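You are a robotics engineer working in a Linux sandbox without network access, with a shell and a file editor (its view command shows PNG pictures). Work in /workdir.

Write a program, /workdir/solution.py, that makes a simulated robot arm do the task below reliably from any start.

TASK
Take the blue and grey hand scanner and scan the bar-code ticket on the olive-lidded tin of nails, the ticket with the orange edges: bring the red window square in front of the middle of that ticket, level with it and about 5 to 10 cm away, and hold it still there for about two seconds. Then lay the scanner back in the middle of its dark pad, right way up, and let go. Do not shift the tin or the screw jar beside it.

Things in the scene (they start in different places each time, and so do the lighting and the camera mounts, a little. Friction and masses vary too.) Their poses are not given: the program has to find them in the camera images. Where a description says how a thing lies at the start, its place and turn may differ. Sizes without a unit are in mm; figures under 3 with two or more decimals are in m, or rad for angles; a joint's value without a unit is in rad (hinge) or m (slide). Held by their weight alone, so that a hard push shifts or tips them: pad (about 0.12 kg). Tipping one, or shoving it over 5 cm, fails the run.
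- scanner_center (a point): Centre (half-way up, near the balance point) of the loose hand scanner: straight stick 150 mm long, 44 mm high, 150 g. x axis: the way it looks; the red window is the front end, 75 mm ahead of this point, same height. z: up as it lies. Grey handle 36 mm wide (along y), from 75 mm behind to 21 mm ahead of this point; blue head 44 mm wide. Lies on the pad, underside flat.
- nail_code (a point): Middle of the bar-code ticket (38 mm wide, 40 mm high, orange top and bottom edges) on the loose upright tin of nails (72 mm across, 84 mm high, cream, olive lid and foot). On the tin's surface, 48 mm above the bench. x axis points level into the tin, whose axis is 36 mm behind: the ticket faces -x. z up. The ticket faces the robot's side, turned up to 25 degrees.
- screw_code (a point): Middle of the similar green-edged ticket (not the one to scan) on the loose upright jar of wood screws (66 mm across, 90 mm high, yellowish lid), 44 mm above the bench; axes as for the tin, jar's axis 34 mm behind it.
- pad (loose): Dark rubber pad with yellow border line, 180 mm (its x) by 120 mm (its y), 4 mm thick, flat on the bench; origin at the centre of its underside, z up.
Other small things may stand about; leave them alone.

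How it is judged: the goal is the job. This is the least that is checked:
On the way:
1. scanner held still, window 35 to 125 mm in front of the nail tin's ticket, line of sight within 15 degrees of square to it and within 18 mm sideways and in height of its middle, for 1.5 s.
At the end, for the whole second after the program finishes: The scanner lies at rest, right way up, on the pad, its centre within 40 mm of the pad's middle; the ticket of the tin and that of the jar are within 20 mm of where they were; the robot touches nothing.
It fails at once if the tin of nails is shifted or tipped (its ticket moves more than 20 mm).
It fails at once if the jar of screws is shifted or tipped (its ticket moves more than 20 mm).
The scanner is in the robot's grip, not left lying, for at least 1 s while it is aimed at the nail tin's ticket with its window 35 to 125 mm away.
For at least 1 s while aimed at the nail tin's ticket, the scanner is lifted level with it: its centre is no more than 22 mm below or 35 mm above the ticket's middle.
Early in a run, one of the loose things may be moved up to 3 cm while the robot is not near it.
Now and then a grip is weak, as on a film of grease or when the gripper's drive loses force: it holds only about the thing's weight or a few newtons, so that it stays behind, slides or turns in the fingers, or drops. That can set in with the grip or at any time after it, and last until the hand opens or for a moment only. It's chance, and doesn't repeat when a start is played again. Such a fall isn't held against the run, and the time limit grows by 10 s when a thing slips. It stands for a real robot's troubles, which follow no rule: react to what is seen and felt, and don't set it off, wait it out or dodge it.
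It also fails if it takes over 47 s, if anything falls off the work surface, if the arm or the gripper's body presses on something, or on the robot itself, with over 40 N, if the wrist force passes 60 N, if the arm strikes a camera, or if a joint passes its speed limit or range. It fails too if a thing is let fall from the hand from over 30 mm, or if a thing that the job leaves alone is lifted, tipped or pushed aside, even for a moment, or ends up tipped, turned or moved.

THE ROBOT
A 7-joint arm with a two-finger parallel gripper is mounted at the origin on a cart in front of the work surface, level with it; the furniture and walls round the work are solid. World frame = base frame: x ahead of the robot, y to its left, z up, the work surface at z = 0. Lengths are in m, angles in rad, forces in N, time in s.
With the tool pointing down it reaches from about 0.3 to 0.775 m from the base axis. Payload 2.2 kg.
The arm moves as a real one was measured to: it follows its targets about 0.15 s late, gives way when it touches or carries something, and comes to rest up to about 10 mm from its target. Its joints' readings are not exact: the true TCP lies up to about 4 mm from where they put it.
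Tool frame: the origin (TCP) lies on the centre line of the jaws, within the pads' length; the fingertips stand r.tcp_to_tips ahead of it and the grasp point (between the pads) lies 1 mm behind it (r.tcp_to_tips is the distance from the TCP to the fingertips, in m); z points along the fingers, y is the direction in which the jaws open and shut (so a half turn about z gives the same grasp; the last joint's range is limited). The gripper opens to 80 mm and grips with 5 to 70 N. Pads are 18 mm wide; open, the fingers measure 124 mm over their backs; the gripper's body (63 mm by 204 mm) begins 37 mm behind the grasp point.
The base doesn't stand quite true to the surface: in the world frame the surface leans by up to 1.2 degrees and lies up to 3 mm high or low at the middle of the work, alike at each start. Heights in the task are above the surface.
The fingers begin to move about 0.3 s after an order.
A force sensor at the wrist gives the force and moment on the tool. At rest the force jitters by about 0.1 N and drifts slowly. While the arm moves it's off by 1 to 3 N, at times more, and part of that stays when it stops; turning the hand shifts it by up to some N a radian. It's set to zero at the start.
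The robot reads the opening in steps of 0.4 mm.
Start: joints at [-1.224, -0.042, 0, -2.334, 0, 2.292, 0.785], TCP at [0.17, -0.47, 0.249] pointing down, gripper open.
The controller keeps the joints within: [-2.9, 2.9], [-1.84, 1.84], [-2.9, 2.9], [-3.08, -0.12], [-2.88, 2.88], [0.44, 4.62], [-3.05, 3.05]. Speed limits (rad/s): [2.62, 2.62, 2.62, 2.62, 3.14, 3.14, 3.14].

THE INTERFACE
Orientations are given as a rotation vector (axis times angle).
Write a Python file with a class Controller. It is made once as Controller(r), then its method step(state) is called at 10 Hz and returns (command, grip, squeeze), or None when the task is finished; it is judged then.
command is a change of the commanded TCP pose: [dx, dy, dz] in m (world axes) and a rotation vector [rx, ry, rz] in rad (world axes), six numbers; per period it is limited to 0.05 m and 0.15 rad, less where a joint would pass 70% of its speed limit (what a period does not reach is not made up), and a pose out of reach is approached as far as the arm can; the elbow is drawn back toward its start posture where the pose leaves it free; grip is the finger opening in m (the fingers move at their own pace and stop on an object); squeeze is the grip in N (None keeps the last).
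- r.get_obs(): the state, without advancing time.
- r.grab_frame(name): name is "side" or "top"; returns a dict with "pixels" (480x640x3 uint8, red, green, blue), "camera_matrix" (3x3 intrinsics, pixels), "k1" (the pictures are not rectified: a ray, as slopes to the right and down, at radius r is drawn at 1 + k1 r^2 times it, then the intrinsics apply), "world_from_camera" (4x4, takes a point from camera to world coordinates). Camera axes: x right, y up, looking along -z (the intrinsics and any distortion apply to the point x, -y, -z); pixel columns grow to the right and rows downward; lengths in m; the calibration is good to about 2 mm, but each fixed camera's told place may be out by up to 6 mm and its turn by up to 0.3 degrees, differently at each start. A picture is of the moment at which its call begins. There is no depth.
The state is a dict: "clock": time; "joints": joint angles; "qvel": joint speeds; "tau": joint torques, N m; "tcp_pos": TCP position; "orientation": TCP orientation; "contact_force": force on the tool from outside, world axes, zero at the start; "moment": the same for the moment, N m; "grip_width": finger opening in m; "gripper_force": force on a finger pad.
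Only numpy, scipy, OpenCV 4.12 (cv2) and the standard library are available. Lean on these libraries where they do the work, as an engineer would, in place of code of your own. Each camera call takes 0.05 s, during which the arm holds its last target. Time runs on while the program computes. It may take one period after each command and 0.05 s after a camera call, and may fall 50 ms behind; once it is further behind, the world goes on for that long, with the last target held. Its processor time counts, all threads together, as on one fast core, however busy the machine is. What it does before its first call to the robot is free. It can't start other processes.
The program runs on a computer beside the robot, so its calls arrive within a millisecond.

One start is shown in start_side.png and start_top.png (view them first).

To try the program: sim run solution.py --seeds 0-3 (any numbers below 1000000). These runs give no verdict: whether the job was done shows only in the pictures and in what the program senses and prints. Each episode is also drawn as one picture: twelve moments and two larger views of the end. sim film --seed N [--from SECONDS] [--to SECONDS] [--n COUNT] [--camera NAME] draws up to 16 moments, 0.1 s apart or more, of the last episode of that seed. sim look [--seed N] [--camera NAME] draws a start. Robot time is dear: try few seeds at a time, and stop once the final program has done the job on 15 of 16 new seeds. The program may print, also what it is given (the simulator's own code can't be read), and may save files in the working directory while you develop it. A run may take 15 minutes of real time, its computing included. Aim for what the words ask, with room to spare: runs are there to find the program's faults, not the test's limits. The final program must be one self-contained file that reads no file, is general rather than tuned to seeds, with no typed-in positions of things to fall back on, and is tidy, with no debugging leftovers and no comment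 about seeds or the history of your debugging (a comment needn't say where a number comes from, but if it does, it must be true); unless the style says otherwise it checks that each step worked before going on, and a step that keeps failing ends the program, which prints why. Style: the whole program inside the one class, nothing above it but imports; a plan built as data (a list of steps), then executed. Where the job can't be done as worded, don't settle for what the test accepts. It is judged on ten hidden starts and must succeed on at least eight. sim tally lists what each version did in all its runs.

View /workdir/start_side.png

View /workdir/start_top.png

```bash
cd /workdir; ls -la; sim --help; sim run --help; sim look --help; sim film --help; nproc; python3 -V
```

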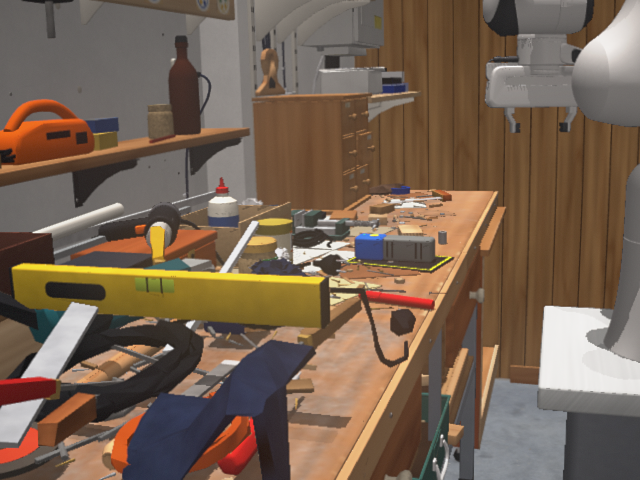

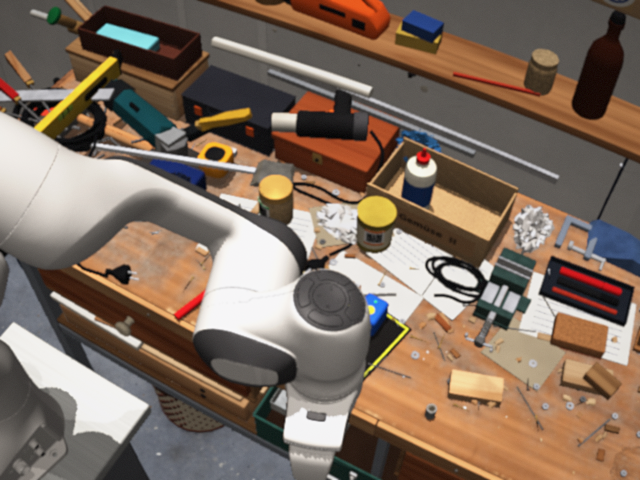

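```text
total 900
drwxr-xr-x  3 agent agent   4096 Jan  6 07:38 .
drwxr-xr-x 23 root  root    4096 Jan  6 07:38 ..
drwxr-xr-x  2 agent agent   4096 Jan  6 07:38 pics
-rw-r--r--  1 agent agent 410284 Jan  1  1970 start_side.png
-rw-r--r--  1 agent agent 495427 Jan  1  1970 start_top.png
usage: sim [-h] {run,look,film,tally} ...

positional arguments:
  {run,look,film,tally}

options:
  -h, --help            show this help message and exit
usage: sim run [-h] [--seeds SEEDS] [--film] program

positional arguments:
  program

options:
  -h, --help     show this help message and exit
  --seeds SEEDS
  --film
usage: sim look [-h] [--seed SEED] [--camera CAMERA]

options:
  -h, --help       show this help message and exit
  --seed SEED
  --camera CAMERA
usage: sim film [-h] [--seed SEED] [--from START] [--to STOP] [--n N]
                [--camera CAMERA]

options:
  -h, --help       show this help message and exit
  --seed SEED
  --from START
  --to STOP
  --n N
  --camera CAMERA
4
Python 3.13.15
```

```bash
cd /workdir; mkdir -p dev; cat > dev/probe.py <<'E'
import numpy as np, cv2, pickle, time
class Controller:
    def __init__(s,r):
        s.r=r; s.n=0
        print([a for a in dir(r) if not a.startswith('_')], r.tcp_to_tips)
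    def step(s,st):
        np.set_printoptions(precision=4,suppress=True)
        print(st)
        for c in('side','top'):
            f=s.r.grab_frame(c); print({k:v for k,v in f.items() if k!='pixels'})
        return None
E
sim run dev/probe.py --seeds 0; for i in 1 2 3; do sim look --seed $i; done; ls pics
```

```text
seed 0: ran (1.4 s)
  peaks (forces smoothed over 0.04 s; joint_speed as a share of its limit): {'wrist_N': 0.06, 'joint_speed': 0.0}
  printed:
    ['Unreachable', 'get_obs', 'grab_frame', 'tcp_to_tips'] 0.008
    {'clock': 0.0, 'joints': array([-1.2241, -0.0426,  0.0001, -2.3373, -0.    ,  2.2922,  0.7854]), 'qvel': array([-0.0033, -0.002 , -0.0025,  0.0001,  0.0015,  0.0043,  0.0004]), 'tau': array([  0.2486, -27.2787,   0.2181,  21.2113,   0.4644,   2.4387,
             0.0408]), 'tcp_pos': array([ 0.1695, -0.4691,  0.2483]), 'orientation': array([-2.5702,  1.8041,  0.0031]), 'contact_force': array([0., 0., 0.]), 'moment': array([-0.0016, -0.001 , -0.0024]), 'gripper_force': 0.0, 'grip_width': 0.080514}
    {'camera_matrix': array([[765.9097,   0.    , 317.836 ],
           [  0.    , 765.9097, 235.4029],
           [  0.    ,   0.    ,   1.    ]]), 'k1': -0.10527398494648234, 'world_from_camera': array([[-0.9566,  0.0519, -0.2866,  0.1314],
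           [-0.2912, -0.1919,  0.9372,  0.9808],
           [-0.0063,  0.98  ,  0.1987,  0.3221],
           [ 0.    ,  0.    ,  0.    ,  1.    ]])}
    {'camera_matrix': array([[749.8556,   0.    , 318.9633],
           [  0.    , 749.8556, 247.291 ],
           [  0.    ,   0.    ,   1.    ]]), 'k1': -0.27240445015784415, 'world_from_camera': array([[ 0.467 ,  0.6987, -0.5419, -0.1774],
           [-0.8841,  0.3793, -0.2728, -0.6042],
           [ 0.015 ,  0.6065,  0.7949,  1.1037],
           [ 0.    ,  0.    ,  0.    ,  1.    ]])}
1 run
picture: /workdir/pics/look_1.png
picture: /workdir/pics/look_2.png
picture: /workdir/pics/look_3.png
look_1.png
look_2.png
look_3.png
```

View /workdir/pics/look_1.png

View /workdir/pics/look_2.png

View /workdir/pics/look_3.png

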